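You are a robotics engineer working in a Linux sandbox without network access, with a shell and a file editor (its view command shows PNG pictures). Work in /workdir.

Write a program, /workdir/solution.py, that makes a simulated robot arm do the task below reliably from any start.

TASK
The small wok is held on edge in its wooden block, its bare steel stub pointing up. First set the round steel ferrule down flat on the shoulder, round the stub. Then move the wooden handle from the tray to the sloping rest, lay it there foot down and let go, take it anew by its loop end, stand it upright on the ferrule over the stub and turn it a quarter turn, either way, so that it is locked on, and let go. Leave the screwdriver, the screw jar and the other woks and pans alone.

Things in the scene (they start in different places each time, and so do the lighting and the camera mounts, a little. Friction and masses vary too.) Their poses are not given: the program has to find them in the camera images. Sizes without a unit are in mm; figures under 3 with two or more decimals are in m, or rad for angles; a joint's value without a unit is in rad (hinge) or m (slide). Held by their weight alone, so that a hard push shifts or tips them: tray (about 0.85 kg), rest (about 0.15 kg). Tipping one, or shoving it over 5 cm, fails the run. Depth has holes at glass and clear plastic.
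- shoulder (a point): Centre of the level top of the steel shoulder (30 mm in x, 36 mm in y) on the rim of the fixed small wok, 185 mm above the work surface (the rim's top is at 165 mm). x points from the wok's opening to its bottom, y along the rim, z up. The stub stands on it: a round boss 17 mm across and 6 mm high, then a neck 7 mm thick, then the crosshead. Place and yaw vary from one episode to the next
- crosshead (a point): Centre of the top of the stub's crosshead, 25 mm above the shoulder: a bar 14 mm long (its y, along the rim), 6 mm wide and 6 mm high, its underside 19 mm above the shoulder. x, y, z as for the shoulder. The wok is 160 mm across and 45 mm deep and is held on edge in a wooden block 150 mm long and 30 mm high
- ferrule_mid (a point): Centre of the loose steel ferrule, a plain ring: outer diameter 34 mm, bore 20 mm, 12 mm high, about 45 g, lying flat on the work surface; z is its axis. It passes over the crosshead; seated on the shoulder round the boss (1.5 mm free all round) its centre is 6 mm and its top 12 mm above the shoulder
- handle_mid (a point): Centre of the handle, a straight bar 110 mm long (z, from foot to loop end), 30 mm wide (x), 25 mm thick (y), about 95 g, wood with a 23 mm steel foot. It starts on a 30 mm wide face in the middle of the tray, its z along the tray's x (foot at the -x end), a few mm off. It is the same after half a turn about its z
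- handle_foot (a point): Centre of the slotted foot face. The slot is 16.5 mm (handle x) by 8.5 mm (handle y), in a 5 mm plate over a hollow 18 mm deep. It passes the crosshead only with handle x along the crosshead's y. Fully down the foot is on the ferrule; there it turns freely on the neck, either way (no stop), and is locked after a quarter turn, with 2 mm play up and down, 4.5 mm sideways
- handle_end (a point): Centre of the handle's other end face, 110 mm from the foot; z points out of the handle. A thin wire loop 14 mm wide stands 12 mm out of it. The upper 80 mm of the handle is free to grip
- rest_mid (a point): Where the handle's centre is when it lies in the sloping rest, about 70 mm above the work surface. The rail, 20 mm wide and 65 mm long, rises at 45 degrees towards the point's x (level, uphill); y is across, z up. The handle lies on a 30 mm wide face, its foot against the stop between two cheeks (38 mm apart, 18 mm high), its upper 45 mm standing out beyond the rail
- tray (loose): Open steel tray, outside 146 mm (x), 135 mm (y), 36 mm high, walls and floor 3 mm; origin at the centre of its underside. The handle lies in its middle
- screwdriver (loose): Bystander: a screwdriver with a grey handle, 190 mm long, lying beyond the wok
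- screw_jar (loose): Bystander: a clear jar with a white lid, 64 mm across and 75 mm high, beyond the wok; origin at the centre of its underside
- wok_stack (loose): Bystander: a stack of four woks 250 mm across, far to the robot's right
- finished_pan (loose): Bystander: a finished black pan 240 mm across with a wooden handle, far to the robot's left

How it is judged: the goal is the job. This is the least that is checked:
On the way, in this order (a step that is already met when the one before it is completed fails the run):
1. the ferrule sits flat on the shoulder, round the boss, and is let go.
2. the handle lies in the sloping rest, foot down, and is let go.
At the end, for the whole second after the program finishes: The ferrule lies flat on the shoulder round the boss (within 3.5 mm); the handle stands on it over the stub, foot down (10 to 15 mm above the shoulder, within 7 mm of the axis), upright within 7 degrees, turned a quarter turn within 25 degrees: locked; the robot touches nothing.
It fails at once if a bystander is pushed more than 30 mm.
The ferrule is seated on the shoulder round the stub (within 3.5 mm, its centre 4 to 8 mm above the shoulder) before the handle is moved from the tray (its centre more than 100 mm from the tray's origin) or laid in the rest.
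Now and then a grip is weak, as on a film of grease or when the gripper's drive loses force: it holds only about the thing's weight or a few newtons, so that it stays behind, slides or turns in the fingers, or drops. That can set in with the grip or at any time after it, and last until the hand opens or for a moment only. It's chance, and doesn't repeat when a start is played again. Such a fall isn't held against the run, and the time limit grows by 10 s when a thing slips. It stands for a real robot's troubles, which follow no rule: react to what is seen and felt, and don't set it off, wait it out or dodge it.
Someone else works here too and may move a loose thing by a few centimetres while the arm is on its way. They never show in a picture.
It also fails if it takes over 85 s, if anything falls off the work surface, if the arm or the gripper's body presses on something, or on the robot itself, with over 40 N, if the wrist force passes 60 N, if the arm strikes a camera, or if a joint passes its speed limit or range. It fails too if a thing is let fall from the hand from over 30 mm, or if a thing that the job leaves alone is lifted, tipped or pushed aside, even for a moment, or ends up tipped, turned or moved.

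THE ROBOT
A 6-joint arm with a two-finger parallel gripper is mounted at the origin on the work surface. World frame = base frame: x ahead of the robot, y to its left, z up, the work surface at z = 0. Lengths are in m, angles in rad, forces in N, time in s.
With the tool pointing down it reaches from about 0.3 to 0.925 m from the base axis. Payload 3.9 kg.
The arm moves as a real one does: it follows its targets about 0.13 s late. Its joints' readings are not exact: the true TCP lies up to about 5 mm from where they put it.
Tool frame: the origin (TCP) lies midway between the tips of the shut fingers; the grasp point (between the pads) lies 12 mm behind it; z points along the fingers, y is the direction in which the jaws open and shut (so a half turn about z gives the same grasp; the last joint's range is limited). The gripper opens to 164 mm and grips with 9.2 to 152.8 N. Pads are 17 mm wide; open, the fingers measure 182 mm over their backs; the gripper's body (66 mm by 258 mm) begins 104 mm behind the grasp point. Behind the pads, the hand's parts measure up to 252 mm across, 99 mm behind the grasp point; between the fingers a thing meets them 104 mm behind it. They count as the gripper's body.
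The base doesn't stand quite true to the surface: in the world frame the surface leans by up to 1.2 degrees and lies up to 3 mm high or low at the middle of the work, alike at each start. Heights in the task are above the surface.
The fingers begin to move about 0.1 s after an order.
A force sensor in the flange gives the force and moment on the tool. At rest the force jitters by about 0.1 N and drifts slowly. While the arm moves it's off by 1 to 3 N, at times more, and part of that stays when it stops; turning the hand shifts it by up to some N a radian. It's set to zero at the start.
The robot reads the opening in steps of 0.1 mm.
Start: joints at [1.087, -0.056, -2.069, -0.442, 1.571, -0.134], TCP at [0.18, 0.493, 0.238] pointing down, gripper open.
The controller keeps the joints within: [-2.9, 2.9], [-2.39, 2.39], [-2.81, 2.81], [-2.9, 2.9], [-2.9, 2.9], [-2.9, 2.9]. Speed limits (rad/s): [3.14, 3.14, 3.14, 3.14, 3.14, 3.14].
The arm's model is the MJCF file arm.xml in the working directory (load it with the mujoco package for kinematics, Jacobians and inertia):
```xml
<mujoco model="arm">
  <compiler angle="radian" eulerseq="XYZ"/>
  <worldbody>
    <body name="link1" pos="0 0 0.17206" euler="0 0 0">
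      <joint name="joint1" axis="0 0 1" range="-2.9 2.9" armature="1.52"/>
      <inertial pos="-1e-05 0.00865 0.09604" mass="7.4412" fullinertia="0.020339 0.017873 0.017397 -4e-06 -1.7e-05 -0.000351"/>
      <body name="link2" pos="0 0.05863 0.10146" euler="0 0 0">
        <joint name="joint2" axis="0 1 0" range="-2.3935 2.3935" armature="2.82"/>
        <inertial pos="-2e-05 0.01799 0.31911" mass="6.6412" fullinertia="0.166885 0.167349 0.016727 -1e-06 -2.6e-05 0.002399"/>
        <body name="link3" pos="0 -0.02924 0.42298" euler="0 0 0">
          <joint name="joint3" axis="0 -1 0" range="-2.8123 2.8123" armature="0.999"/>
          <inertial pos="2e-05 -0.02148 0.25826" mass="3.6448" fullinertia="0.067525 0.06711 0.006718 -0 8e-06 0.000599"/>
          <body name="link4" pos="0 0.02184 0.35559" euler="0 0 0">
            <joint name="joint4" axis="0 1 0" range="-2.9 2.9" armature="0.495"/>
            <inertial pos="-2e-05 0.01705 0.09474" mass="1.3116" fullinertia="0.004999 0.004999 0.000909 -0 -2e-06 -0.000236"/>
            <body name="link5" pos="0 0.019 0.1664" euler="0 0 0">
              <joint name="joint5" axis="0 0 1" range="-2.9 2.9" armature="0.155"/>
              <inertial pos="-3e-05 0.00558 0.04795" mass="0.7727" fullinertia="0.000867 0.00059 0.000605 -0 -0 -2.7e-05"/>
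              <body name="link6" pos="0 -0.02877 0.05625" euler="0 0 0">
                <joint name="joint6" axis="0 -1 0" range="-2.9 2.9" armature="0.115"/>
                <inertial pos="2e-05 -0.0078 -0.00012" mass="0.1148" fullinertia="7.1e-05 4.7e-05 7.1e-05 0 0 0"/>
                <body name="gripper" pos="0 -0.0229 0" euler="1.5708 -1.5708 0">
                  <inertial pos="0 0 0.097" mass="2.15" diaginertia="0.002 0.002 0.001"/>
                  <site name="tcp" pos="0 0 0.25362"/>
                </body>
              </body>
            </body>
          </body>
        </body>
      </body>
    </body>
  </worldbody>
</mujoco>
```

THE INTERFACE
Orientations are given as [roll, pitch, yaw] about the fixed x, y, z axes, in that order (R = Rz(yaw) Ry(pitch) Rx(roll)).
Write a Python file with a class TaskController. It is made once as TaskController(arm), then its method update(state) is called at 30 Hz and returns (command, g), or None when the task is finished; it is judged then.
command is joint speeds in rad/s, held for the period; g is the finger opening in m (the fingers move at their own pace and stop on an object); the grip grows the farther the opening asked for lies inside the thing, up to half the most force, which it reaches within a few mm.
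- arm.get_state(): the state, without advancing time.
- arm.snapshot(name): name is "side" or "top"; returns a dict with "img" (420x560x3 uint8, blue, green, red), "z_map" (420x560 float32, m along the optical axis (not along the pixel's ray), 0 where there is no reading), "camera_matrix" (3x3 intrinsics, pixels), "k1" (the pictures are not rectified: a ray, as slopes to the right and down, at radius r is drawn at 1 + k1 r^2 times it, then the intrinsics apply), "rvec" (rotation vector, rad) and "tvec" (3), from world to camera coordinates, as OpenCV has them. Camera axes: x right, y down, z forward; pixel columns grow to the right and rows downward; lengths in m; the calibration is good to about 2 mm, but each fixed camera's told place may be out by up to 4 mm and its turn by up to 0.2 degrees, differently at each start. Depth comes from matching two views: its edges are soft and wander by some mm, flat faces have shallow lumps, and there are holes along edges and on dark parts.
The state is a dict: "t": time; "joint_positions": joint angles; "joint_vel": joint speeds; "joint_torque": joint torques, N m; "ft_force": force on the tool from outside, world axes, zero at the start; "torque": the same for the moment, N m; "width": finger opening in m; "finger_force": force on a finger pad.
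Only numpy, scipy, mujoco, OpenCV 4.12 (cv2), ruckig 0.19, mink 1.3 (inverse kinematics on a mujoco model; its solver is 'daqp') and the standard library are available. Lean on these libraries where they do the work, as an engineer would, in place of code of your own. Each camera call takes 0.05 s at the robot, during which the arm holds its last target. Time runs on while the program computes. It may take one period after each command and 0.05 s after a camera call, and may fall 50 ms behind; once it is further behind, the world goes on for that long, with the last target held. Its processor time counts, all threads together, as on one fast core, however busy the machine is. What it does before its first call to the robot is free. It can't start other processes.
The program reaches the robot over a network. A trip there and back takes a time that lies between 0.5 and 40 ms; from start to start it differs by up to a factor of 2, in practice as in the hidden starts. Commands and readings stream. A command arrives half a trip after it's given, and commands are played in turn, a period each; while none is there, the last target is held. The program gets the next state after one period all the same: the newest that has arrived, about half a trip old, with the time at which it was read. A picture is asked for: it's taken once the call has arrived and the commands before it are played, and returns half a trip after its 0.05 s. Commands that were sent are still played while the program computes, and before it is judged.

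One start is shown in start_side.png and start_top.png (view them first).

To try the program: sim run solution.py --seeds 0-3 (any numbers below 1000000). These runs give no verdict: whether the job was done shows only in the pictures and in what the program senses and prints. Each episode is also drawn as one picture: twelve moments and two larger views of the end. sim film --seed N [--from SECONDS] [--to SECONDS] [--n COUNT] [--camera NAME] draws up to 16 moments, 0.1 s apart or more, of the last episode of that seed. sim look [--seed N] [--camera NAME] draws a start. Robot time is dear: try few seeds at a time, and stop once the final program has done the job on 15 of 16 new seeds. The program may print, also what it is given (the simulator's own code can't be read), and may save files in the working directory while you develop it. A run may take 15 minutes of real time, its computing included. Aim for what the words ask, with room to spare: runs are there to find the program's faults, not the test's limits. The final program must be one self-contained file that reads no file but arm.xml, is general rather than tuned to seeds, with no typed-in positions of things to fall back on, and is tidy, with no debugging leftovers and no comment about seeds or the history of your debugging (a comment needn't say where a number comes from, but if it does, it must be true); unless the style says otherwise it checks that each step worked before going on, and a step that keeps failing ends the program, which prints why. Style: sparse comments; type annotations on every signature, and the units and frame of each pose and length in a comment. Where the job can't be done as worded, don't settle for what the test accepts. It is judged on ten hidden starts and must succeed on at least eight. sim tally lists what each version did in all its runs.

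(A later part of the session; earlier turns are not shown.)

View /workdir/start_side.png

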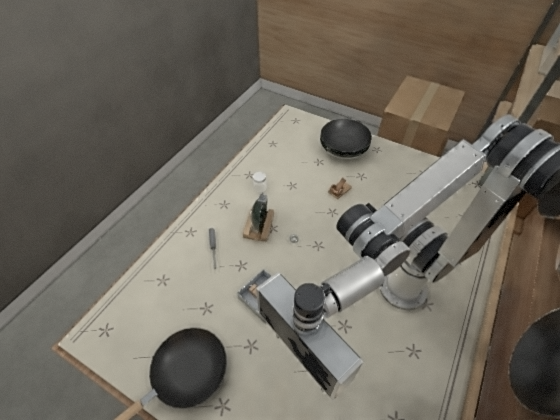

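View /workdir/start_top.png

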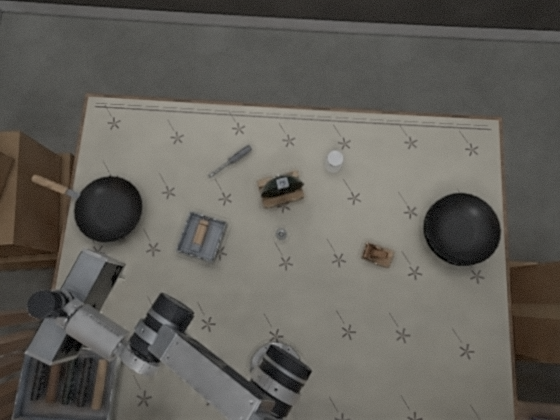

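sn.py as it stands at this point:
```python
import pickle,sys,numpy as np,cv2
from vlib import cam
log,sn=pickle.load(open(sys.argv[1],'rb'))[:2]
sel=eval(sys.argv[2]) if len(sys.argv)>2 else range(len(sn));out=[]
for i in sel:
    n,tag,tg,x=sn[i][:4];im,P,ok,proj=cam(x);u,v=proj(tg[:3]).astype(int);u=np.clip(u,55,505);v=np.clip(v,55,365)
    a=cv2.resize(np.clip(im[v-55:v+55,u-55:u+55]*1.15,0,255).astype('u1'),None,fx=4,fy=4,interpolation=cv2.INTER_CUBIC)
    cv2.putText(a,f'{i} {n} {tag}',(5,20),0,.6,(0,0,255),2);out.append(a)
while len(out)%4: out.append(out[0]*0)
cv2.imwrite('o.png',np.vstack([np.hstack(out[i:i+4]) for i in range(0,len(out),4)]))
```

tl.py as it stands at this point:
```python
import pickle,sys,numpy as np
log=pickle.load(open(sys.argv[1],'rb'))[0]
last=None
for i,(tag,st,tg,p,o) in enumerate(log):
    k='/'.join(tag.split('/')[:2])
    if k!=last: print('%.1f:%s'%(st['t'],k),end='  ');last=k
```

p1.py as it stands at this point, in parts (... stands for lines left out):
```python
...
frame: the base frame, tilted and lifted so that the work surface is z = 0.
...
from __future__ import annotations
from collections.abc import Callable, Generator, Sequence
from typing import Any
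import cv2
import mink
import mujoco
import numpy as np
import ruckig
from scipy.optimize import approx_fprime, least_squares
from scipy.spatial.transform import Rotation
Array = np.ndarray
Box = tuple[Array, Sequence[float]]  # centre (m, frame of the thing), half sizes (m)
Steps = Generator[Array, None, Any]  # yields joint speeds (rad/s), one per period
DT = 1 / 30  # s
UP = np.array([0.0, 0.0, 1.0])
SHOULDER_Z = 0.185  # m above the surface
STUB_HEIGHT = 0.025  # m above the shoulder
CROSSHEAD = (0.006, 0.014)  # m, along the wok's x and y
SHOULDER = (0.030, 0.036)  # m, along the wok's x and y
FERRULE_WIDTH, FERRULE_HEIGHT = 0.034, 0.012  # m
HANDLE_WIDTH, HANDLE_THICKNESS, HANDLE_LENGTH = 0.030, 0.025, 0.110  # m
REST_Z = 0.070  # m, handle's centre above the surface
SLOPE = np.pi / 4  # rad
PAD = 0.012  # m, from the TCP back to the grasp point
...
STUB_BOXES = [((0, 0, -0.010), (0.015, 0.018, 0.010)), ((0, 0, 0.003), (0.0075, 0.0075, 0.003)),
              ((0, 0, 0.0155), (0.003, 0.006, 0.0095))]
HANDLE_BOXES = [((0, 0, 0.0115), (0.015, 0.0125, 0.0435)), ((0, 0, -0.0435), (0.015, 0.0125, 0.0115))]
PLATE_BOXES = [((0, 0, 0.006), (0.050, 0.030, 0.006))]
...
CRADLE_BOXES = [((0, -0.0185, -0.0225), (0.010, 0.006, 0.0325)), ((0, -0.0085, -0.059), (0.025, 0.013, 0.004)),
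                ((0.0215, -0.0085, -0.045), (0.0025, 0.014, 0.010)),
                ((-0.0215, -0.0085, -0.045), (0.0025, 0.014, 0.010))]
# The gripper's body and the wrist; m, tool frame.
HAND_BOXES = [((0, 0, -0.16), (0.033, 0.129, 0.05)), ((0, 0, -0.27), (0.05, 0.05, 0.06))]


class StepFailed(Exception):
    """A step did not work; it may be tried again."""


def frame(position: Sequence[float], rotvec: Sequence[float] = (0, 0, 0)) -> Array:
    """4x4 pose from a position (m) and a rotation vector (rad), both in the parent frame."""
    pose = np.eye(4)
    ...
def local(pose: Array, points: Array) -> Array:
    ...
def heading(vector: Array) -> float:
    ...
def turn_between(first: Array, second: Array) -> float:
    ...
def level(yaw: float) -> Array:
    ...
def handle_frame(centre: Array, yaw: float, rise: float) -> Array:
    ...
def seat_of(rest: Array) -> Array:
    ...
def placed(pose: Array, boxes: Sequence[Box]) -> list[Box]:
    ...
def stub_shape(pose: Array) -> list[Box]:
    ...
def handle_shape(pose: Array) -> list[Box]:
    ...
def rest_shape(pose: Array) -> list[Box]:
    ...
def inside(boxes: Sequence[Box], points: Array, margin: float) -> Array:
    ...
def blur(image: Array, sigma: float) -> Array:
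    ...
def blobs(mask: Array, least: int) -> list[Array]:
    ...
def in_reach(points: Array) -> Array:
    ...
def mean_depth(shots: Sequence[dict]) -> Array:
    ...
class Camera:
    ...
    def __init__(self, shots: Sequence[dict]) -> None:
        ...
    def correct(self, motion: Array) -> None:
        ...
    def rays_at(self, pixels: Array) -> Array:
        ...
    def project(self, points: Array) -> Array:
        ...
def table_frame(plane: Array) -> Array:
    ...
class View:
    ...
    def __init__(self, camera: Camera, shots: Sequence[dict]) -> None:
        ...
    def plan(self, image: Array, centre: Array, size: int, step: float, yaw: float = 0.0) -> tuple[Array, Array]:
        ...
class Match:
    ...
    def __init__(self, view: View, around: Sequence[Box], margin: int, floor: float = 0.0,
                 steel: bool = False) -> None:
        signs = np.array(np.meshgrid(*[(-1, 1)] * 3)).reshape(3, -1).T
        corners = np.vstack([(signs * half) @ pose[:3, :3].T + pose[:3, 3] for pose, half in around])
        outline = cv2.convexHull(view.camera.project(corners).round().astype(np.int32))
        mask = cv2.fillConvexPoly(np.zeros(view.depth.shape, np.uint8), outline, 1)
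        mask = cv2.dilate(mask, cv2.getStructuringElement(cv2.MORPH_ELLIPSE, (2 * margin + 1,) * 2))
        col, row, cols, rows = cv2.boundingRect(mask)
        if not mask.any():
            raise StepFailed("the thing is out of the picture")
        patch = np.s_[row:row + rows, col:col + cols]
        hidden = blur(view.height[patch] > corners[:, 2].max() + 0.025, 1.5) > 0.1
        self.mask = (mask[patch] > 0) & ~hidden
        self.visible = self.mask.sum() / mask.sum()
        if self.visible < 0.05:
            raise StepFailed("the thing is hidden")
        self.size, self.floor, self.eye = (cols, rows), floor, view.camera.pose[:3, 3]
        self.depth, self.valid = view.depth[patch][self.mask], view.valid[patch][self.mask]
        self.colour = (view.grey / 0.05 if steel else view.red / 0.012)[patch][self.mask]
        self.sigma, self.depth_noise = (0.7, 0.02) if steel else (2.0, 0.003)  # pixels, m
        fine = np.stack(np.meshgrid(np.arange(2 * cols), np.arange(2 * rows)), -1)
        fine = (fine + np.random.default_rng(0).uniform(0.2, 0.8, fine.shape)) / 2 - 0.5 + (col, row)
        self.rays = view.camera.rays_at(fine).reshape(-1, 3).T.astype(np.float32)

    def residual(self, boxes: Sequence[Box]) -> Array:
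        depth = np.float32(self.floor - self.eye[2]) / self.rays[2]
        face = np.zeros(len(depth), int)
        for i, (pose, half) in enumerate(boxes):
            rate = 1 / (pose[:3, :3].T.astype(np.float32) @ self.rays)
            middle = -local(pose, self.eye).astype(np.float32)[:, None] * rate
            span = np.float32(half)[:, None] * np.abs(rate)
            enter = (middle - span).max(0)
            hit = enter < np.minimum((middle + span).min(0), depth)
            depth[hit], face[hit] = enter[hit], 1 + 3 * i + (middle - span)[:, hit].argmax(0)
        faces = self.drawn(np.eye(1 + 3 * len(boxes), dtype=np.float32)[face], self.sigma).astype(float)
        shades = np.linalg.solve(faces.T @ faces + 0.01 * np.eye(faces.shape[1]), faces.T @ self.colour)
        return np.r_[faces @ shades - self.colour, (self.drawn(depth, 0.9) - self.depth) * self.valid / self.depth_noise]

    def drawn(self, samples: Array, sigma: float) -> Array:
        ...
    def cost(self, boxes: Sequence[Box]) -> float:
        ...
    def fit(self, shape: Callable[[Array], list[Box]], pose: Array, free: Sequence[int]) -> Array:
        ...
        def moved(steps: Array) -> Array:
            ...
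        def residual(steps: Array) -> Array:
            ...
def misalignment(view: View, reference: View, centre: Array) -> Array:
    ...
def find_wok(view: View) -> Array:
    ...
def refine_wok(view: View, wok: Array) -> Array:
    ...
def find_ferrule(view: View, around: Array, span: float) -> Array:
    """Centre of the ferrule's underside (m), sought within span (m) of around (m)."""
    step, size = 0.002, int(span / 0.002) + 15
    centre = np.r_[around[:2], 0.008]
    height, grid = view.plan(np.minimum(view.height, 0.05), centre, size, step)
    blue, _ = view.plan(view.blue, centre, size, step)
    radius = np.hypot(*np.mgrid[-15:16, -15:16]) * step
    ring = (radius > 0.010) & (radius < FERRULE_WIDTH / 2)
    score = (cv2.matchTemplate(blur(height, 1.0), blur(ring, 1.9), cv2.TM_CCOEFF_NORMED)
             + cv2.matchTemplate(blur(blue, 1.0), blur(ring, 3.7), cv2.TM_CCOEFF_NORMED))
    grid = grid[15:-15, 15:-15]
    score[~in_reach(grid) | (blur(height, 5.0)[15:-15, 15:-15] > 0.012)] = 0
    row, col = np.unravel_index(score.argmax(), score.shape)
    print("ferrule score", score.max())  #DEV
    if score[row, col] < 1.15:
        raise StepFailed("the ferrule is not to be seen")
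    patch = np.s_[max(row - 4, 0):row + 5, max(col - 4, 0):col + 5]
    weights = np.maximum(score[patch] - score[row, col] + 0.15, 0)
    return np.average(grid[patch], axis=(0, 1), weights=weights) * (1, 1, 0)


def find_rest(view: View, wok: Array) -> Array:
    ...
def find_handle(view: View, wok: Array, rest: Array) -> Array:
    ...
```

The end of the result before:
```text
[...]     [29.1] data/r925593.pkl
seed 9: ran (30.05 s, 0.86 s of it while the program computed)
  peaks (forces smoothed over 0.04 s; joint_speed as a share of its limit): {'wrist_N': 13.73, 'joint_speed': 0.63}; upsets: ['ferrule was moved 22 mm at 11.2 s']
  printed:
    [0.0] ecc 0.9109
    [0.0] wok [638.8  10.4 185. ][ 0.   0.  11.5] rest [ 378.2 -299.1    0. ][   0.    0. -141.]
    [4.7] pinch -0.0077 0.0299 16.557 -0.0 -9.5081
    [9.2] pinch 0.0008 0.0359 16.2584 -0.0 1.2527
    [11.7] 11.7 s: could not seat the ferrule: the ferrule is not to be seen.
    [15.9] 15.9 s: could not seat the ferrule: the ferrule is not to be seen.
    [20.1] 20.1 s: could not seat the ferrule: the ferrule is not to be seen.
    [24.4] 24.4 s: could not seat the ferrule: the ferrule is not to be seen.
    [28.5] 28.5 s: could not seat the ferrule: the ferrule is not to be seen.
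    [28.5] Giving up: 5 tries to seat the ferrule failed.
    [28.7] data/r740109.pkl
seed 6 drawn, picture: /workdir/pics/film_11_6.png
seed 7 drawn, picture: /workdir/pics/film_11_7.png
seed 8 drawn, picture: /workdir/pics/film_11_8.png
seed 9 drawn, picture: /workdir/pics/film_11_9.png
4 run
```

```bash
cd /workdir; python sn.py data/r925593.pkl "[2,4]"; cp o.png a.png; python sn.py data/r740109.pkl "[2,4]"; python -c "
import cv2,numpy as np;cv2.imwrite('o.png',np.hstack([cv2.imread('a.png')[:,:880],cv2.imread('o.png')[:,:880]]))"; python tl.py data/r800263.pkl
```

View /workdir/o.png

```text
0.0:feel_stub/travel  2.0:feel_stub/move  2.8:feel_stub/pinch  4.6:pinch/recoil  4.7:feel_stub/pinch  5.3:feel_stub/set_opening  5.7:feel_stub/move  7.4:feel_stub/pinch  9.1:pinch/recoil  9.2:feel_stub/pinch  9.8:feel_stub/set_opening  10.2:feel_stub/move  10.4:pick_ferrule/travel  12.1:seat_ferrule/pick_ferrule  12.8:pick_ferrule/touch  13.4:seat_ferrule/pick_ferrule  15.8:pick_ferrule/touch  15.8:touch/recoil  15.9:seat_ferrule/pick_ferrule  16.1:grip/set_opening  16.4:pick_ferrule/grip  16.5:seat_ferrule/travel  17.9:seat_ferrule/feel_offset  18.6:feel_offset/touch  18.9:seat_ferrule/feel_offset  21.2:feel_offset/touch  21.2:touch/recoil  21.3:feel_offset/touch  21.8:seat_ferrule/feel_offset  22.1:seat_ferrule/move  23.2:lower_past/touch  23.5:seat_ferrule/lower_past  25.6:lower_past/touch  25.6:touch/recoil  25.7:seat_ferrule/move  25.9:seat_ferrule/set_opening  26.2:seat_ferrule/move  26.5:pick_handle/travel  28.1:mount_handle/pick_handle  29.4:grip/set_opening  29.8:pick_handle/grip  29.9:lay_in_rest/travel  32.1:mount_handle/lay_in_rest  33.0:lay_in_rest/touch  33.5:mount_handle/lay_in_rest  35.7:lay_in_rest/touch  35.7:touch/recoil  35.8:lay_in_rest/set_opening  36.2:mount_handle/take_by_end  38.2:grip/set_opening  38.6:take_by_end/grip  38.7:mount_handle/insert_handle  38.9:insert_handle/travel  40.7:mount_handle/insert_handle  41.0:insert_handle/feel_offset  42.0:feel_offset/touch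  42.3:insert_handle/feel_offset  44.3:feel_offset/touch  44.3:touch/recoil  44.4:feel_offset/touch  44.8:insert_handle/feel_offset  45.2:feel_offset/touch  45.8:insert_handle/feel_offset  46.5:feel_offset/touch  46.6:touch/recoil  46.7:feel_offset/touch  47.0:insert_handle/feel_offset  47.3:mount_handle/insert_handle  47.7:lower_past/touch  48.2:insert_handle/lower_past  51.4:lower_past/touch  51.4:touch/recoil  51.5:mount_handle/insert_handle  53.0:insert_handle/touch  53.3:mount_handle/insert_handle  53.6:insert_handle/touch  53.6:touch/recoil  53.7:mount_handle/insert_handle  53.8:insert_handle/set_opening  54.2:mount_handle/insert_handle  55.0:
```

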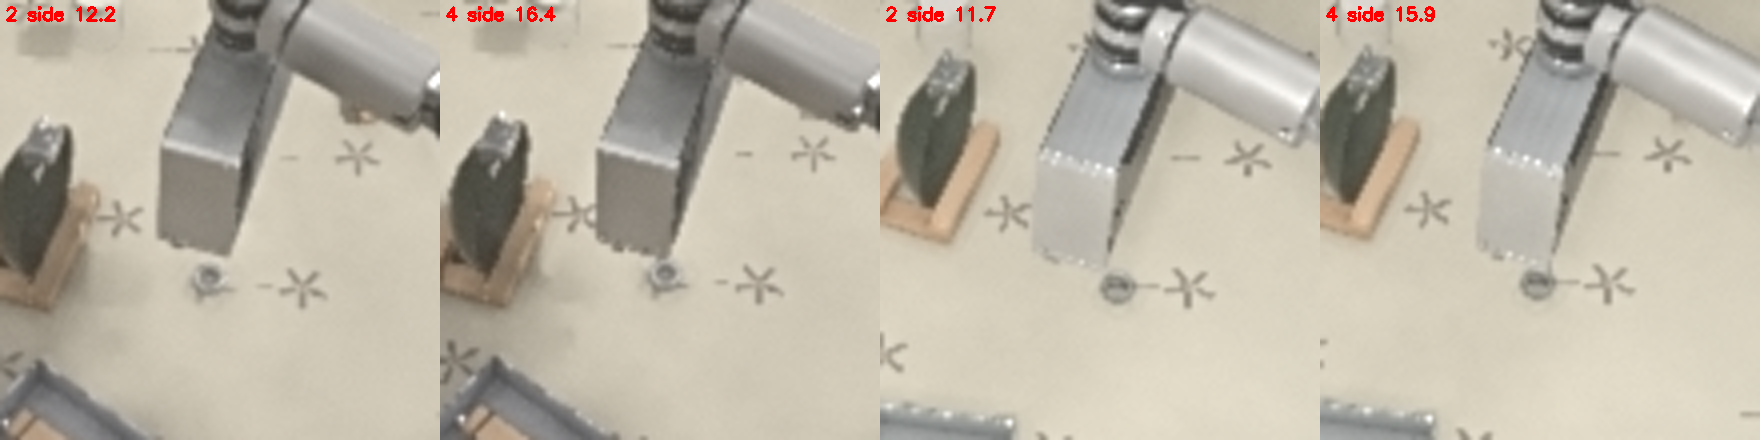

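```bash
cd /workdir; python - <<'E'
s=open('p1.py').read()
s=s.replace('''    height, grid = view.plan(np.minimum(view.height, 0.05), centre, size, step)
    blue, _ = view.plan(view.blue, centre, size, step)
''','''    other = cv2.dilate(((blur(view.height, 1.0) > 0.017) | view.wood).astype(np.uint8), np.ones((5, 5), np.uint8)) > 0
    height, grid = view.plan(np.where(other, 0, view.height), centre, size, step)
    blue, _ = view.plan(np.where(other, 0, np.maximum(view.blue, -0.01)), centre, size, step)
    other, _ = view.plan(other, centre, size, step)
''').replace("(blur(height, 5.0)[15:-15, 15:-15] > 0.012)","(blur(other, 4.0)[15:-15, 15:-15] > 0.3)")
s=s.replace('''    print("ferrule score", score.max())  #DEV''','''    print("ferrule score", score.max(), "next", score[np.linalg.norm(grid - grid[row, col], axis=-1) > .03].max())  #DEV''')
i=s.index("        self.colour = ");j=s.index("        fine = np.stack")
s=s[:i]+'''        grey, red = view.grey[patch][self.mask], view.red[patch][self.mask]
        # Channels in units of their noise, each with its blur (pixels).
        self.channels = [(grey / 0.05, 0.7)] if steel else [(grey / GN, 0.7), (red / 0.012, 2.0)]
        self.depth_noise = 0.02 if steel else 0.003  # m
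'''+s[j:]
i=s.index("        faces = self.drawn");j=s.index("    def drawn")
s=s[:i]+'''        # The camera's depth can't be trusted along tall edges.
        mean = self.drawn(depth, 0.9)
        spread = np.sqrt(np.maximum(self.drawn((depth - mean[0]) ** 2, 0.9) - (mean - mean[0]) ** 2, 0))
        parts = [(mean - self.depth) * self.valid / (self.depth_noise + SP * spread)]
        cover = np.eye(1 + 3 * len(boxes), dtype=np.float32)[face]
        for colour, sigma in self.channels:
            faces = self.drawn(cover, sigma).astype(float)
            shades = np.linalg.solve(faces.T @ faces + 0.01 * np.eye(faces.shape[1]), faces.T @ colour)
            parts.append(faces @ shades - colour)
        return np.concatenate(parts)

'''+s[j:]
s=s.replace("class StepFailed","GN,SP=.1,.5\nclass StepFailed",1)
open('p1.py','w').write(s)
E
cat > t3.py <<'E'
import sys
exec(open('p1.py').read()+open('p2.py').read()+open('p3.py').read())
import pickle,glob,time,builtins
cv2.setNumThreads(1)
np.set_printoptions(precision=1,suppress=True)
def P(T): return '%s%s'%((T[:3,3]*1e3).round(1),Rotation.from_matrix(T[:3,:3]).as_euler('xyz',degrees=True).round(1))
class O:pass
def load(f):
    sn=pickle.load(open(f,'rb'))[1]
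    ct,cs=Camera(sn[0][3]),Camera(sn[1][3]);t=View(ct,sn[0][3]);s=View(cs,sn[1][3]);w=find_wok(t);r=find_rest(t,w)
    cs.correct(misalignment(s,t,(w[:3,3]+r[:3,3])*(.5,.5,0)));return sn,ct,cs
def ctl(x):
    c=TaskController.__new__(TaskController);c.robot=O();c.robot.position=x[4]['pos'];c.robot.target=x[2];c.robot.held=x[4]['held']
    for k in('grasp','wok','rest','handle'):setattr(c,k,x[4][k])
    return c
E
cat > t4.py <<'E'
exec(open('t3.py').read())
L=[load(f'data/r{n}.pkl') for n in(146127,800263,3189,925593,740109)]
for sn,ct,cs in L:
    p=find_ferrule(View(ct,sn[0][3]),np.array([.6,0,0]),.45)
    try:print('F',(find_ferrule(View(cs,sn[2][3]),p,.06)-p)*1e3)
    except StepFailed as e:print(e)
for GN,SP in((9,0),(9,.5),(.1,.5),(.05,.5),(.05,1.5)):
  print('##',GN,SP)
  for sn,ct,cs in L[:3]:
    for i in(4,6): ctl(sn[i]).see_in_hand(View(cs,sn[i][3]))
  for sn,ct,cs in L[:3]:
    c=ctl(sn[4]);c.confirm(View(cs,sn[4][3]),'rest',rest_shape,c.rest,(0,1,5))
E
OMP_NUM_THREADS=1 python t4.py | grep -v -e ecc -e "rest cost"
```

```text
ferrule score 1.883636 next 1.0414855
ferrule score 1.6260171 next 0.75753903
F [-1. -4.  0.]
ferrule score 1.8750856 next 1.1728696
ferrule score 1.661434 next 0.72805506
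F [-0.4 -0.9  0. ]
ferrule score 1.8851342 next 1.1305728
ferrule score 1.6642449 next 0.6964164
F [ 0.  -0.6  0. ]
ferrule score 1.8577182 next 1.3104147
ferrule score 1.4950521 next 0.50330365
F [ 9.4 13.6  0. ]
ferrule score 1.7978629 next 1.1643314
ferrule score 1.6318843 next 0.47173035
F [-20.8 -10.8   0. ]
## 9 0
in hand [-0.3  1.5  1.6][-5.4  0.  -0. ] cost 0.78 vis 0.63
in hand [-1.   0.2 -0.7][ 2.3  0.  -0. ] cost 0.76 vis 0.90
in hand [ 2.1 -0.   2.9][0.4 0.  0. ] cost 1.04 vis 0.81
in hand [ 0.8 -1.1  1.2][ 3.8  0.  -0. ] cost 0.63 vis 0.93
in hand [-1.1  0.4  2.9][ 1.7  0.  -0. ] cost 0.68 vis 0.67
in hand [-1.9  5.7 -1.9][-1.6  0.  -0. ] cost 0.70 vis 0.88
confirm rest [-2.2  0.6  0. ][0.  0.  2.4] cost 0.33 vis 0.95
confirm rest [-0.6  1.5  0. ][ 0.   0.  -0.7] cost 0.26 vis 0.94
confirm rest [2.5 2.7 0. ][ 0.  0. -3.] cost 0.26 vis 0.96
## 9 0.5
in hand [ 0.6 -1.  -2.8][-11.2   0.    0. ] cost 0.28 vis 0.63
in hand [-5.8 -3.6 -2.1][ 4.  0. -0.] cost 0.28 vis 0.90
in hand [ -2.2  -5.1 -13.5][-14.6   0.    0. ] cost 0.71 vis 0.90
in hand [ 2.  -1.5 -5.2][ 3.3  0.  -0. ] cost 0.20 vis 0.93
in hand [-0.6 -2.   2.8][-0.3  0.  -0. ] cost 0.25 vis 0.67
in hand [ -0.4   4.5 -12.7][ 1.5  0.  -0. ] cost 0.27 vis 0.88
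confirm rest [-3.1 -1.3  0. ][0.  0.  2.7] cost 0.13 vis 0.95
confirm rest [0.3 0.7 0. ][ 0.   0.  -1.3] cost 0.11 vis 0.94
confirm rest [1.  0.9 0. ][ 0.   0.  -1.8] cost 0.10 vis 0.96
## 0.1 0.5
in hand [ 0.7 -4.5 -0. ][-0.7  0.  -0. ] cost 0.36 vis 0.63
in hand [ -1.4   0.8 -13. ][4.1 0.  0. ] cost 0.41 vis 0.90
in hand [ -0.8  -5.1 -13.4][-14.2   0.    0. ] cost 1.05 vis 0.90
in hand [ 1.6 -0.5 -1.8][ 4.1  0.  -0. ] cost 0.33 vis 0.93
in hand [ 0.2 -1.7  2.5][-1.2  0.  -0. ] cost 0.31 vis 0.67
in hand [ 2.5  4.9 -7.1][4.7 0.  0. ] cost 0.41 vis 0.88
confirm rest [-3.2 -1.   0. ][0.  0.  3.4] cost 0.19 vis 0.95
confirm rest [0.2 0.6 0. ][ 0.   0.  -0.1] cost 0.29 vis 0.94
confirm rest [0.8 0.8 0. ][ 0.   0.  -1.4] cost 0.18 vis 0.96
## 0.05 0.5
in hand [ 1.  -5.2  0. ][-0.3  0.   0. ] cost 0.48 vis 0.63
in hand [-2.2 -0.4 -1.6][1.8 0.  0. ] cost 0.47 vis 0.90
in hand [ -0.4  -6.1 -14.9][-14.2   0.    0. ] cost 1.32 vis 0.90
in hand [ 1.8  0.7 -4.6][ 3.3  0.  -0. ] cost 0.55 vis 0.93
in hand [ 1.3 -2.7  2.3][ 0.5  0.  -0. ] cost 0.40 vis 0.67
in hand [ 0.6  3.4 -7.7][4.8 0.  0. ] cost 0.55 vis 0.88
confirm rest [-1.3 -0.2  0. ][0.  0.  3.9] cost 0.30 vis 0.95
confirm rest [0.  0.7 0. ][0.  0.  0.6] cost 0.49 vis 0.94
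confirm rest [0.7 0.8 0. ][ 0.   0.  -1.3] cost 0.30 vis 0.96
## 0.05 1.5
in hand [ 0.7 -5.5  0.5][-0.  0. -0.] cost 0.39 vis 0.63
in hand [-0.4  1.7 -0.5][ 1.1  0.  -0. ] cost 0.36 vis 0.90
in hand [ -1.3  -6.5 -15.1][-16.2   0.    0. ] cost 1.13 vis 0.90
in hand [ 3.8  2.2 -0.2][ 2.7  0.  -0. ] cost 0.46 vis 0.93
in hand [ 2.1 -3.1  2.9][-1.8  0.  -0. ] cost 0.32 vis 0.67
in hand [ 2.3  4.4 -2.4][ 3.8  0.  -0. ] cost 0.43 vis 0.88
confirm rest [-1. -0.  0.][0.  0.  3.8] cost 0.23 vis 0.95
confirm rest [0.  0.7 0. ][0.  0.  0.7] cost 0.44 vis 0.94
confirm rest [0.6 0.6 0. ][ 0.   0.  -0.7] cost 0.24 vis 0.96
```

```bash
cd /workdir; python - <<'E'
s=open('p1.py').read()
i=s.index("    score = (cv2.matchTemplate(blur(height");j=s.index("    grid = grid[15:-15")
s=s[:i]+'''    score = np.zeros((2 * size - 29,) * 2, np.float32)
    for image, template, strength in ((height, blur(ring, 1.9), FERRULE_HEIGHT), (blue, blur(ring, 3.7), 0.12)):
        image, template = blur(image, 1.0), template - template.mean()
        gain = cv2.matchTemplate(image, template, cv2.TM_CCORR) / (template**2).sum() / strength
        score += cv2.matchTemplate(image, template, cv2.TM_CCOEFF_NORMED) * np.clip(2 * np.minimum(gain, 2.2 - gain), 0, 1)
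        print("gain", gain.flat[score.argmax()])  #DEV
'''+s[j:]
open('p1.py','w').write(s)
E
sed -i 's/^for GN,SP in.*/for GN,SP in((.2,0),(.1,0),(.05,0),(.1,.05)):/' t4.py
OMP_NUM_THREADS=1 python t4.py | grep -v -e ecc -e "rest cost"
```

```text
gain 1.0229465
gain 1.0128002
ferrule score 1.8836362 next 1.0414855
gain 1.0890945
gain 0.49948472
ferrule score 1.6252366 next 0.24768585
F [-1.  -4.1  0. ]
gain 1.0352635
gain 1.1603187
ferrule score 1.8750856 next 1.1728694
gain 1.1072196
gain 0.83236015
ferrule score 1.6614342 next 0.5147312
F [-0.4 -0.9  0. ]
gain 1.0614389
gain 1.053779
ferrule score 1.8851345 next 1.089999
gain 1.0891361
gain 0.3849818
ferrule score 1.4905193 next 0.5473648
F [ 0.  -0.9  0. ]
gain 0.84158283
gain 1.45743
ferrule score 1.8577183 next 0.956933
gain 0.92568564
gain 0.8104314
ferrule score 1.4950522 next 0.21984737
F [ 9.4 13.6  0. ]
gain 1.004386
gain 1.13873
ferrule score 1.7978632 next 1.106849
gain 0.7999245
gain 0.55558187
ferrule score 1.6318848 next 0.29790074
F [-20.8 -10.8   0. ]
## 0.2 0
in hand [ 3.1 -2.6 -1.3][-7.2  0.  -0. ] cost 0.75 vis 0.63
in hand [-1.   0.2 -0.7][ 2.3  0.  -0. ] cost 0.80 vis 0.90
in hand [ 3.5 -2.3  4.5][-0.1  0.   0. ] cost 1.17 vis 0.81
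in hand [ 0.8 -1.1  1.1][ 3.9  0.  -0. ] cost 0.68 vis 0.93
in hand [-0.2 -0.4  2.4][0.8 0.  0. ] cost 0.70 vis 0.67
in hand [-2.2  5.3 -2.9][-1.  0. -0.] cost 0.75 vis 0.88
confirm rest [-1.5  1.1  0. ][0.  0.  0.7] cost 0.36 vis 0.95
confirm rest [-0.3  1.5  0. ][ 0.   0.  -0.4] cost 0.33 vis 0.94
confirm rest [0.9 1.7 0. ][ 0.   0.  -3.9] cost 0.29 vis 0.96
## 0.1 0
in hand [ 2.5 -1.8 -1.7][-8.9  0.   0. ] cost 0.83 vis 0.63
in hand [-1.   0.2 -0.7][ 2.3  0.  -0. ] cost 0.87 vis 0.90
in hand [ 2.7 -1.2  5.2][-0.8  0.   0. ] cost 1.33 vis 0.81
in hand [ 0.8 -0.9  1. ][ 3.8  0.  -0. ] cost 0.78 vis 0.93
in hand [-0.1 -0.5  2.4][0.8 0.  0. ] cost 0.74 vis 0.67
in hand [-2.6  5.1 -3.9][-1.2  0.  -0. ] cost 0.86 vis 0.88
confirm rest [-1.7  0.5  0. ][0.  0.  2.1] cost 0.39 vis 0.95
confirm rest [-0.   1.5  0. ][0. 0. 0.] cost 0.44 vis 0.94
confirm rest [2.3 2.6 0. ][ 0.  0. -3.] cost 0.34 vis 0.96
## 0.05 0
in hand [ 3.1 -4.3 -2. ][-7.2  0.  -0. ] cost 0.97 vis 0.63
in hand [-1.   0.2 -0.7][ 2.3  0.  -0. ] cost 1.01 vis 0.90
in hand [ 2.7 -1.3  4.7][-1.1  0.   0. ] cost 1.60 vis 0.81
in hand [ 0.9 -0.7  1. ][ 3.  0. -0.] cost 0.95 vis 0.93
in hand [-0.5 -0.4  3.7][1.6 0.  0. ] cost 0.85 vis 0.67
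in hand [-1.6  6.1 -2.1][-0.3  0.  -0. ] cost 1.05 vis 0.88
confirm rest [-1.4  0.4  0. ][0.  0.  2.8] cost 0.49 vis 0.95
confirm rest [0.  1.3 0. ][0.  0.  0.7] cost 0.64 vis 0.94
confirm rest [0.9 1.3 0. ][ 0.   0.  -2.1] cost 0.47 vis 0.96
## 0.1 0.05
in hand [-0.1 -1.6  0.3][-4.2  0.  -0. ] cost 0.66 vis 0.63
in hand [-1.1  0.3 -2.5][3.4 0.  0. ] cost 0.63 vis 0.90
in hand [1.5 0.1 2.8][-0.5  0.   0. ] cost 1.12 vis 0.81
in hand [ 1.3 -0.8  1. ][2.9 0.  0. ] cost 0.57 vis 0.93
in hand [-0.2 -0.5  3. ][ 1.9  0.  -0. ] cost 0.58 vis 0.67
in hand [-0.8  5.1 -7. ][ 1.3  0.  -0. ] cost 0.71 vis 0.88
confirm rest [-1.6  0.3  0. ][0.  0.  2.6] cost 0.34 vis 0.95
confirm rest [0.2 1.6 0. ][0.  0.  0.6] cost 0.40 vis 0.94
confirm rest [2.2 2.6 0. ][ 0.   0.  -2.5] cost 0.31 vis 0.96
```

```bash
cd /workdir; ls; sed -n '/^class Match/,$p' p1.py; sed -n '/^class Robot/,$p' p2.py; sim tally
```

```text
a.png
arm.xml
d.txt
data
dev.py
dump.py
e1.py
grab.py
mk.sh
o.png
p1.py
p2.py
p3.py
pics
run.py
side.png
sn.py
solution.py
start_side.png
start_top.png
t1.py
t2.py
t3.py
t4.py
tl.py
top.png
v.py
v2.py
v3.py
v4.py
v5.py
vlib.py
class Match:
    """Compares a patch of a view with rendered boxes, in depth and in one colour channel.

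    Each face takes the colour that fits it best, so the lighting needn't be known.
    """

    def __init__(self, view: View, around: Sequence[Box], margin: int, floor: float = 0.0,
                 steel: bool = False) -> None:
        signs = np.array(np.meshgrid(*[(-1, 1)] * 3)).reshape(3, -1).T
        corners = np.vstack([(signs * half) @ pose[:3, :3].T + pose[:3, 3] for pose, half in around])
        outline = cv2.convexHull(view.camera.project(corners).round().astype(np.int32))
        mask = cv2.fillConvexPoly(np.zeros(view.depth.shape, np.uint8), outline, 1)
        mask = cv2.dilate(mask, cv2.getStructuringElement(cv2.MORPH_ELLIPSE, (2 * margin + 1,) * 2))
        col, row, cols, rows = cv2.boundingRect(mask)
        if not mask.any():
            raise StepFailed("the thing is out of the picture")
        patch = np.s_[row:row + rows, col:col + cols]
        hidden = blur(view.height[patch] > corners[:, 2].max() + 0.025, 1.5) > 0.1
        self.mask = (mask[patch] > 0) & ~hidden
        self.visible = self.mask.sum() / mask.sum()
        if self.visible < 0.05:
            raise StepFailed("the thing is hidden")
        self.size, self.floor, self.eye = (cols, rows), floor, view.camera.pose[:3, 3]
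        self.depth, self.valid = view.depth[patch][self.mask], view.valid[patch][self.mask]
        grey, red = view.grey[patch][self.mask], view.red[patch][self.mask]
        # Channels in units of their noise, each with its blur (pixels).
        self.channels = [(grey / 0.05, 0.7)] if steel else [(grey / GN, 0.7), (red / 0.012, 2.0)]
        self.depth_noise = 0.02 if steel else 0.003  # m
        fine = np.stack(np.meshgrid(np.arange(2 * cols), np.arange(2 * rows)), -1)
        fine = (fine + np.random.default_rng(0).uniform(0.2, 0.8, fine.shape)) / 2 - 0.5 + (col, row)
        self.rays = view.camera.rays_at(fine).reshape(-1, 3).T.astype(np.float32)

    def residual(self, boxes: Sequence[Box]) -> Array:
        depth = np.float32(self.floor - self.eye[2]) / self.rays[2]
        face = np.zeros(len(depth), int)
        for i, (pose, half) in enumerate(boxes):
            rate = 1 / (pose[:3, :3].T.astype(np.float32) @ self.rays)
            middle = -local(pose, self.eye).astype(np.float32)[:, None] * rate
            span = np.float32(half)[:, None] * np.abs(rate)
            enter = (middle - span).max(0)
            hit = enter < np.minimum((middle + span).min(0), depth)
            depth[hit], face[hit] = enter[hit], 1 + 3 * i + (middle - span)[:, hit].argmax(0)
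        # The camera's depth can't be trusted along tall edges.
        mean = self.drawn(depth, 0.9)
        spread = np.sqrt(np.maximum(self.drawn((depth - mean[0]) ** 2, 0.9) - (mean - mean[0]) ** 2, 0))
        parts = [(mean - self.depth) * self.valid / (self.depth_noise + SP * spread)]
        cover = np.eye(1 + 3 * len(boxes), dtype=np.float32)[face]
        for colour, sigma in self.channels:
            faces = self.drawn(cover, sigma).astype(float)
            shades = np.linalg.solve(faces.T @ faces + 0.01 * np.eye(faces.shape[1]), faces.T @ colour)
            parts.append(faces @ shades - colour)
        return np.concatenate(parts)

    def drawn(self, samples: Array, sigma: float) -> Array:
        fine = samples.reshape(2 * self.size[1], 2 * self.size[0], -1)
        return blur(cv2.resize(fine, self.size, interpolation=cv2.INTER_AREA), sigma)[self.mask]

    def cost(self, boxes: Sequence[Box]) -> float:
        return float(np.log1p(self.residual(boxes) ** 2).mean())

    def fit(self, shape: Callable[[Array], list[Box]], pose: Array, free: Sequence[int]) -> Array:
        """Best pose near the given one; free picks from its own (x, y, z, roll, pitch, yaw)."""
        def moved(steps: Array) -> Array:
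            twist = np.zeros(6)
            twist[list(free)] = steps
            return pose @ frame(twist[:3] * 0.001, twist[3:] * 0.025)

        def residual(steps: Array) -> Array:
            return self.residual(shape(moved(steps - 4)))

        start = np.full(len(free), 4.0)  # the solver takes the size of its first step from the start values
        result = least_squares(residual, start, lambda x: approx_fprime(x, residual, 0.8), loss="soft_l1",
                               max_nfev=9, xtol=0.01, ftol=1e-3)
        return moved(result.x - 4)


def misalignment(view: View, reference: View, centre: Array) -> Array:
    """Level motion (4x4) that lays the surface's pattern in view on that in reference, round centre (m)."""
    size, step, patterns = 130, 0.003, []
    for each in (reference, view):
        grey, _ = each.plan(each.grey, centre, size, step)
        bare, _ = each.plan(each.valid & (np.abs(each.height) < 0.007), centre, size, step)
        patterns.append((blur(grey, 1.5) - blur(grey, 5.0), blur(bare, 4.0) > 0.85))
    both = patterns[0][1] & patterns[1][1]
    fixed, moving = (np.clip(pattern, -0.1, 0.1) * blur(both, 2.0) * both for pattern, _ in patterns)
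    scores = cv2.matchTemplate(moving, fixed[8:-8, 8:-8], cv2.TM_CCORR)
    warp = np.c_[np.eye(2), np.subtract(cv2.minMaxLoc(scores)[3], 8)].astype(np.float32)
    try:
        score, warp = cv2.findTransformECC(fixed, moving, warp, cv2.MOTION_EUCLIDEAN, (3, 20, 1e-4))
    except cv2.error as error:
        raise StepFailed("the cameras' pictures do not agree") from error
    print("ecc", score)  #DEV
    corner = frame(centre - (size * step, size * step, 0))
    motion = frame((warp[1, 2] * step, warp[0, 2] * step, 0), (0, 0, np.arcsin(warp[0, 1])))
    return corner @ np.linalg.inv(motion) @ np.linalg.inv(corner)


def find_wok(view: View) -> Array:
    """Pose of the shoulder; the wok's x is taken to point away from the robot."""
    for blob in blobs(view.near & (view.height > 0.10), 150):
        points = view.points[blob]
        if abs(np.percentile(points[:, 2], 98) - SHOULDER_Z - 0.01) < 0.02 and np.ptp(points[:, :2], axis=0).max() < 0.2:
            break
    else:
        raise StepFailed("the small wok is not to be seen")
    centre = np.r_[np.median(points[points[:, 2] > SHOULDER_Z - 0.008, :2], axis=0), SHOULDER_Z]
    rough = heading(np.linalg.svd(points[:, :2] - points[:, :2].mean(0), full_matrices=False)[2][1])
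    yaws = rough + np.radians(np.arange(-12, 12.1, 0.5))
    # The block's long edges are sharpest when summed along the wok's y.
    edges = [np.sum(np.diff(view.plan(view.red, centre * (1, 1, 0.1), 40, 0.002, yaw)[0].mean(1)) ** 2) for yaw in yaws]
    yaw = yaws[np.argmax(np.convolve(edges, np.hanning(9), "same"))]
    yaw += np.pi * (level(yaw) @ centre < 0)
    return refine_wok(view, frame(centre, heading(level(yaw)) * UP))


def refine_wok(view: View, wok: Array) -> Array:
    for margin in (3, 2):
        wok = Match(view, stub_shape(wok), margin, SHOULDER_Z - 0.04, steel=True).fit(stub_shape, wok, (0, 1))
    return wok


def find_ferrule(view: View, around: Array, span: float) -> Array:
    """Centre of the ferrule's underside (m), sought within span (m) of around (m)."""
    step, size = 0.002, int(span / 0.002) + 15
    centre = np.r_[around[:2], 0.008]
    other = cv2.dilate(((blur(view.height, 1.0) > 0.017) | view.wood).astype(np.uint8), np.ones((5, 5), np.uint8)) > 0
    height, grid = view.plan(np.where(other, 0, view.height), centre, size, step)
    blue, _ = view.plan(np.where(other, 0, np.maximum(view.blue, -0.01)), centre, size, step)
    other, _ = view.plan(other, centre, size, step)
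    radius = np.hypot(*np.mgrid[-15:16, -15:16]) * step
    ring = (radius > 0.010) & (radius < FERRULE_WIDTH / 2)
    score = np.zeros((2 * size - 29,) * 2, np.float32)
    for image, template, strength in ((height, blur(ring, 1.9), FERRULE_HEIGHT), (blue, blur(ring, 3.7), 0.12)):
        image, template = blur(image, 1.0), template - template.mean()
        gain = cv2.matchTemplate(image, template, cv2.TM_CCORR) / (template**2).sum() / strength
        score += cv2.matchTemplate(image, template, cv2.TM_CCOEFF_NORMED) * np.clip(2 * np.minimum(gain, 2.2 - gain), 0, 1)
        print("gain", gain.flat[score.argmax()])  #DEV
    grid = grid[15:-15, 15:-15]
    score[~in_reach(grid) | (blur(other, 4.0)[15:-15, 15:-15] > 0.3)] = 0
    row, col = np.unravel_index(score.argmax(), score.shape)
    print("ferrule score", score.max(), "next", score[np.linalg.norm(grid - grid[row, col], axis=-1) > .03].max())  #DEV
    if score[row, col] < 1.15:
        raise StepFailed("the ferrule is not to be seen")
    patch = np.s_[max(row - 4, 0):row + 5, max(col - 4, 0):col + 5]
    weights = np.maximum(score[patch] - score[row, col] + 0.15, 0)
    return np.average(grid[patch], axis=(0, 1), weights=weights) * (1, 1, 0)


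def find_rest(view: View, wok: Array) -> Array:
    """Pose of the empty rest."""
    best, least = None, 0.9
    for blob in blobs(view.wood & (view.height > 0.006), 100):
        points = view.points[blob]
        _, sides, _ = cv2.minAreaRect(points[:, :2].copy())
        high = points[points[:, 2] > 0.048]
        if len(high) < 8 or max(sides) > 0.15 or np.linalg.norm(points.mean(0)[:2] - wok[:2, 3]) < 0.09:
            continue
        guesses = [frame(np.r_[high.mean(0)[:2], 0] - 0.008 * level(yaw), yaw * UP) for yaw in np.arange(16) * np.pi / 8]
        match = Match(view, rest_shape(guesses[0]) + rest_shape(guesses[4]), 5)
        rest = match.fit(rest_shape, min(guesses, key=lambda guess: match.cost(rest_shape(guess))), (0, 1, 5))
        match = Match(view, rest_shape(rest), 5)
        rest = match.fit(rest_shape, rest, (0, 1, 5))
        cost = match.cost(rest_shape(rest))
        print("rest cost", cost, match.visible)  #DEV
        if cost < least:
            best, least = rest, cost
    if best is None:
        raise StepFailed("the rest is not to be seen")
    return best


def find_handle(view: View, wok: Array, rest: Array) -> Array:
    """Pose of the handle, wherever it lies."""
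    mask = view.wood & (view.height > 0.015) & (view.height < 0.14)
    block = placed(wok, [((0, 0, 0.015 - SHOULDER_Z), (0.062, 0.078, 0.1))])
    mask[mask] = ~inside(rest_shape(rest) + block, view.points[mask], 0.007)
    best, least = None, 1.3
    for blob in blobs(mask, 50):
        points = view.points[blob].astype(float)
        middle = points.mean(0)
        _, spread, axes = np.linalg.svd(points - middle, full_matrices=False)
        if not 0.016 < spread[0] / np.sqrt(len(points)) < 0.034:
            continue
        axis = axes[0] if abs(axes[0, 2]) > 0.15 else level(heading(axes[0]))
        guesses = []
        for end in (axis, -axis):
            guess = handle_frame(middle, heading(end), np.arcsin(end[2])) @ frame((0, -0.011, -0.0115))
            guesses += [guess, guess @ frame((0, 0, 0), np.pi / 2 * UP)]
        match = Match(view, handle_shape(guesses[0]) + handle_shape(guesses[2]), 3, floor=0.002)
        guess = min(guesses[::2], key=lambda pose: match.cost(handle_shape(pose)))
        pose = match.fit(handle_shape, guess, range(6))
        cost = match.cost(handle_shape(pose))
        print("handle cost", cost, [match.cost(handle_shape(g)) for g in guesses])  #DEV
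        if cost < least:
            best, least = pose, cost
    if best is None:
        raise StepFailed("the handle is not to be seen")
    return best
class Robot:
    """Moves the TCP, feels and grips; poses are tool poses as for tool_frame."""

    FAST = np.array([0.6, 0.6, 0.5, 2.0, 1.3])  # m/s and rad/s
    ACCELERATION = np.array([1.8, 1.8, 1.8, 6.0, 4.0])  # m/s^2 and rad/s^2
    JOINT_SPEED = 2.7  # rad/s
    BUMP = 20.0  # N

    def __init__(self) -> None:
        model = mujoco.MjModel.from_xml_path("arm.xml")
        self.commanded, self.measured = mink.Configuration(model), mink.Configuration(model)
        self.task = mink.FrameTask("tcp", "site", position_cost=1.0, orientation_cost=0.3)
        self.limits = [mink.ConfigurationLimit(model, min_distance_from_limits=0.03)]
        self.planner, self.path, self.sample = ruckig.Ruckig(5, DT), ruckig.InputParameter(5), ruckig.OutputParameter(5)
        self.path.max_acceleration, self.path.max_jerk = self.ACCELERATION, 12 * self.ACCELERATION
        self.path.synchronization = ruckig.Synchronization.Phase
        self.table = np.eye(4)  # m, base frame
        self.state: dict = {}
        self.opening = 0.06  # m
        self.held = 0.0  # m, width of the thing in the fingers

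    def start(self, table: Array) -> None:
        self.table = table
        self.commanded.update(self.state["joint_positions"])
        self.path.current_position = self.pose_of(self.commanded)

    def recalibrate(self, error: Array) -> None:
        """Shift the table frame, given how far from its seen place a point was felt (m)."""
        self.table = self.table @ frame(error)
        self.path.current_position = shifted(self.target, -error)

    def pose_of(self, configuration: mink.Configuration) -> Array:
        tool = configuration.get_transform_frame_to_world("tcp", "site").as_matrix()
        return tool_pose(np.linalg.inv(self.table) @ tool)

    @property
    def target(self) -> Array:
        return np.array(self.path.current_position)

    @property
    def position(self) -> Array:
        """m, of the TCP as the joints read."""
        self.measured.update(self.state["joint_positions"])
        return self.pose_of(self.measured)[:3]

    @property
    def force(self) -> Array:
        return self.state["ft_force"] @ self.table[:3, :3]

    def follow(self, pose: Array) -> Array:
        """Joint speeds that take the TCP to the pose in one period."""
        self.task.set_target(mink.SE3.from_matrix(self.table @ tool_frame(pose)))
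        speeds = mink.solve_ik(self.commanded, [self.task], DT, "daqp", damping=1e-8, limits=self.limits)
        speeds /= max(1.0, np.abs(speeds).max() / self.JOINT_SPEED)
        self.commanded.integrate_inplace(speeds, DT)
        return speeds

    def step_to(self, pose: Array) -> Array:
        """As follow, for small steps that bypass the planner."""
        self.path.current_position = pose
        self.path.current_velocity = self.path.current_acceleration = np.zeros(5)
        return self.follow(pose)

    def move(self, goal: Array, speed: float = 0.6, blend: float = 0.0) -> Steps:
        """Go straight to goal at up to speed (m/s), or only to within blend (m) of it."""
        self.path.target_position = goal
        self.path.max_velocity = np.minimum(self.FAST, [speed] * 3 + [np.inf] * 2)
        bias = self.force
        while True:
            result = self.planner.update(self.path, self.sample)
            self.sample.pass_to_input(self.path)
            yield self.follow(self.target)
            push = self.force - bias
            bias = bias + 0.05 * push
            if np.linalg.norm(push) > self.BUMP:
                yield from self.recoil(np.r_[self.position + 0.004 * push / np.linalg.norm(push), self.target[3:]])
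                raise StepFailed("the hand bumped into something")
            self.check_hold()
            if result == ruckig.Result.Finished or np.abs((self.target - goal) * (1, 1, 1, 0.1, 0.1)).max() < blend:
                return

    def recoil(self, goal: Array) -> Steps:
        while np.linalg.norm(gap := goal[:3] - self.target[:3]) > 1e-6:
            yield self.step_to(shifted(self.target, gap * min(1, 0.008 / np.linalg.norm(gap))))
        yield from self.wait(0.1)

    def wait(self, seconds: float) -> Steps:
        """Hold still; returns the mean force (N) and moment (N m) of the last tenth of a second."""
        readings = []
        for _ in range(round(seconds / DT)):
            yield self.step_to(self.target)
            readings.append((self.force, self.state["torque"]))
        return np.mean(readings[-3:], axis=0)

    def touch(self, start: Array, way: Array, distance: float, speed: float = 0.006, pause: float = 0.3) -> Steps:
        """Creep from start along the unit vector way for up to distance (m), at speed (m/s).

        Returns the TCP's position at first contact (m), or None. The joints' friction would leave the
        TCP half a mm off the line, which is steered out.
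        """
        yield from self.move(start, 0.15)
        force, moment = yield from self.wait(pause)
        trim = np.zeros(3)
        for travel in np.arange(0, distance, speed * DT):
            off = start[:3] - self.position
            trim = np.clip(trim + 2.5 * DT * (off - (off @ way) * way), -0.0015, 0.0015)
            yield self.step_to(shifted(start, travel * way + trim))
            self.check_hold()
            if self.side_load(moment, way) > 0.15 or (force - self.force) @ way > 2.5 or np.linalg.norm(force - self.force) > 12:
                contact = self.position
                back = 0.0 if way[2] == 0 else 0.0015
                yield from self.recoil(shifted(start, ((contact - start[:3]) @ way - back) * way + trim))
                return (yield from self.ease_off(moment, way)) if way[2] == 0 else contact
        return None

    def side_load(self, moment: Array, way: Array) -> float:
        """Moment (N m), beyond the given one, of a touch along a level way; it shows long before the force."""
        return float((moment - self.state["torque"]) @ np.cross(way, UP))

    def ease_off(self, moment: Array, way: Array) -> Steps:
        """Back away until a touch ends, as it may have shifted the held thing; returns the TCP's position (m)."""
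        for _ in range(30):
            if self.side_load(moment, way) < 0.15:
                break
            yield self.step_to(shifted(self.target, -0.003 * DT * way))
        return self.position

    def set_opening(self, opening: float) -> Steps:
        """Move the fingers (m) and wait until they are there or stand on something."""
        self.opening, self.held = opening, 0.0
        yield from self.wait(0.2)
        for _ in range(45):
            before = self.state["width"]
            yield from self.wait(DT)
            if abs(self.state["width"] - opening) < 0.002 or abs(self.state["width"] - before) < 0.0002:
                return

    def grip(self, width: float) -> Steps:
        """Grip a thing of the given width (m) firmly; a weak grip is made anew."""
        for _ in range(3):
            yield from self.set_opening(width - 0.009)
            yield from self.wait(0.1)
            print("grip", self.state["width"], self.state["finger_force"])  #DEV
            if abs(self.state["width"] - width) > 0.0035:
                raise StepFailed("the fingers did not close on the thing")
            if self.state["finger_force"] > 30:
                self.held = self.state["width"]
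                return
            yield from self.set_opening(width + 0.015)
        raise StepFailed("the grip stays weak")

    def check_hold(self) -> None:
        if self.state["width"] < self.held - 0.004:
            self.held = 0.0
            raise StepFailed("the thing slipped out of the fingers")

    def pinch(self, width: float) -> Steps:
        """Centre the fingers on a fixed thing of the given width (m); returns the TCP's position (m)."""
        jaw = level(self.target[3] + np.pi / 2)
        self.opening = width + 0.019
        force, _ = yield from self.wait(0.3)
        while self.state["finger_force"] < 0.5 and self.state["width"] > width - 0.001 and self.opening > width - 0.004:
            self.opening -= 0.014 * DT
            yield from self.wait(DT)
        side = np.sign((self.force - force) @ jaw)
        off = (self.position - self.target[:3]) @ jaw + side * max(self.state["width"] - width, 0) / 2
        self.opening = self.state["width"] + 0.002
        yield from self.recoil(shifted(self.target, off * jaw))
        yield from self.wait(0.1)
        self.opening = width - 0.0005
        yield from self.wait(0.55)
        print("pinch", off, self.state["width"], self.state["finger_force"], (self.position-self.target[:3])@jaw, (self.force-force)@jaw)  #DEV
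        if abs(self.state["width"] - width) > 0.0015 or self.state["finger_force"] < 3:
            raise StepFailed("the fingers did not meet the shoulder")
        return self.position
version 1, grab.py: 4 runs, on seeds 0-3; peak wrist force 0 N, highest fall 0 mm, largest shift of a thing to be left alone 0 mm
version 2, run.py: 1 runs, on seeds 4; peak wrist force 32 N, highest fall 0 mm, largest shift of a thing to be left alone 0 mm
version 3, run.py: 1 runs, on seeds 5; peak wrist force 45 N, highest fall 0 mm, largest shift of a thing to be left alone 0 mm
version 4, run.py: 1 runs, on seeds 5; peak wrist force 16 N, highest fall 0 mm, largest shift of a thing to be left alone 0 mm
version 5, run.py: 4 runs, on seeds 6-9; peak wrist force 14 N, highest fall 0 mm, largest shift of a thing to be left alone 0 mm
The program as it stands hasn't run.
```

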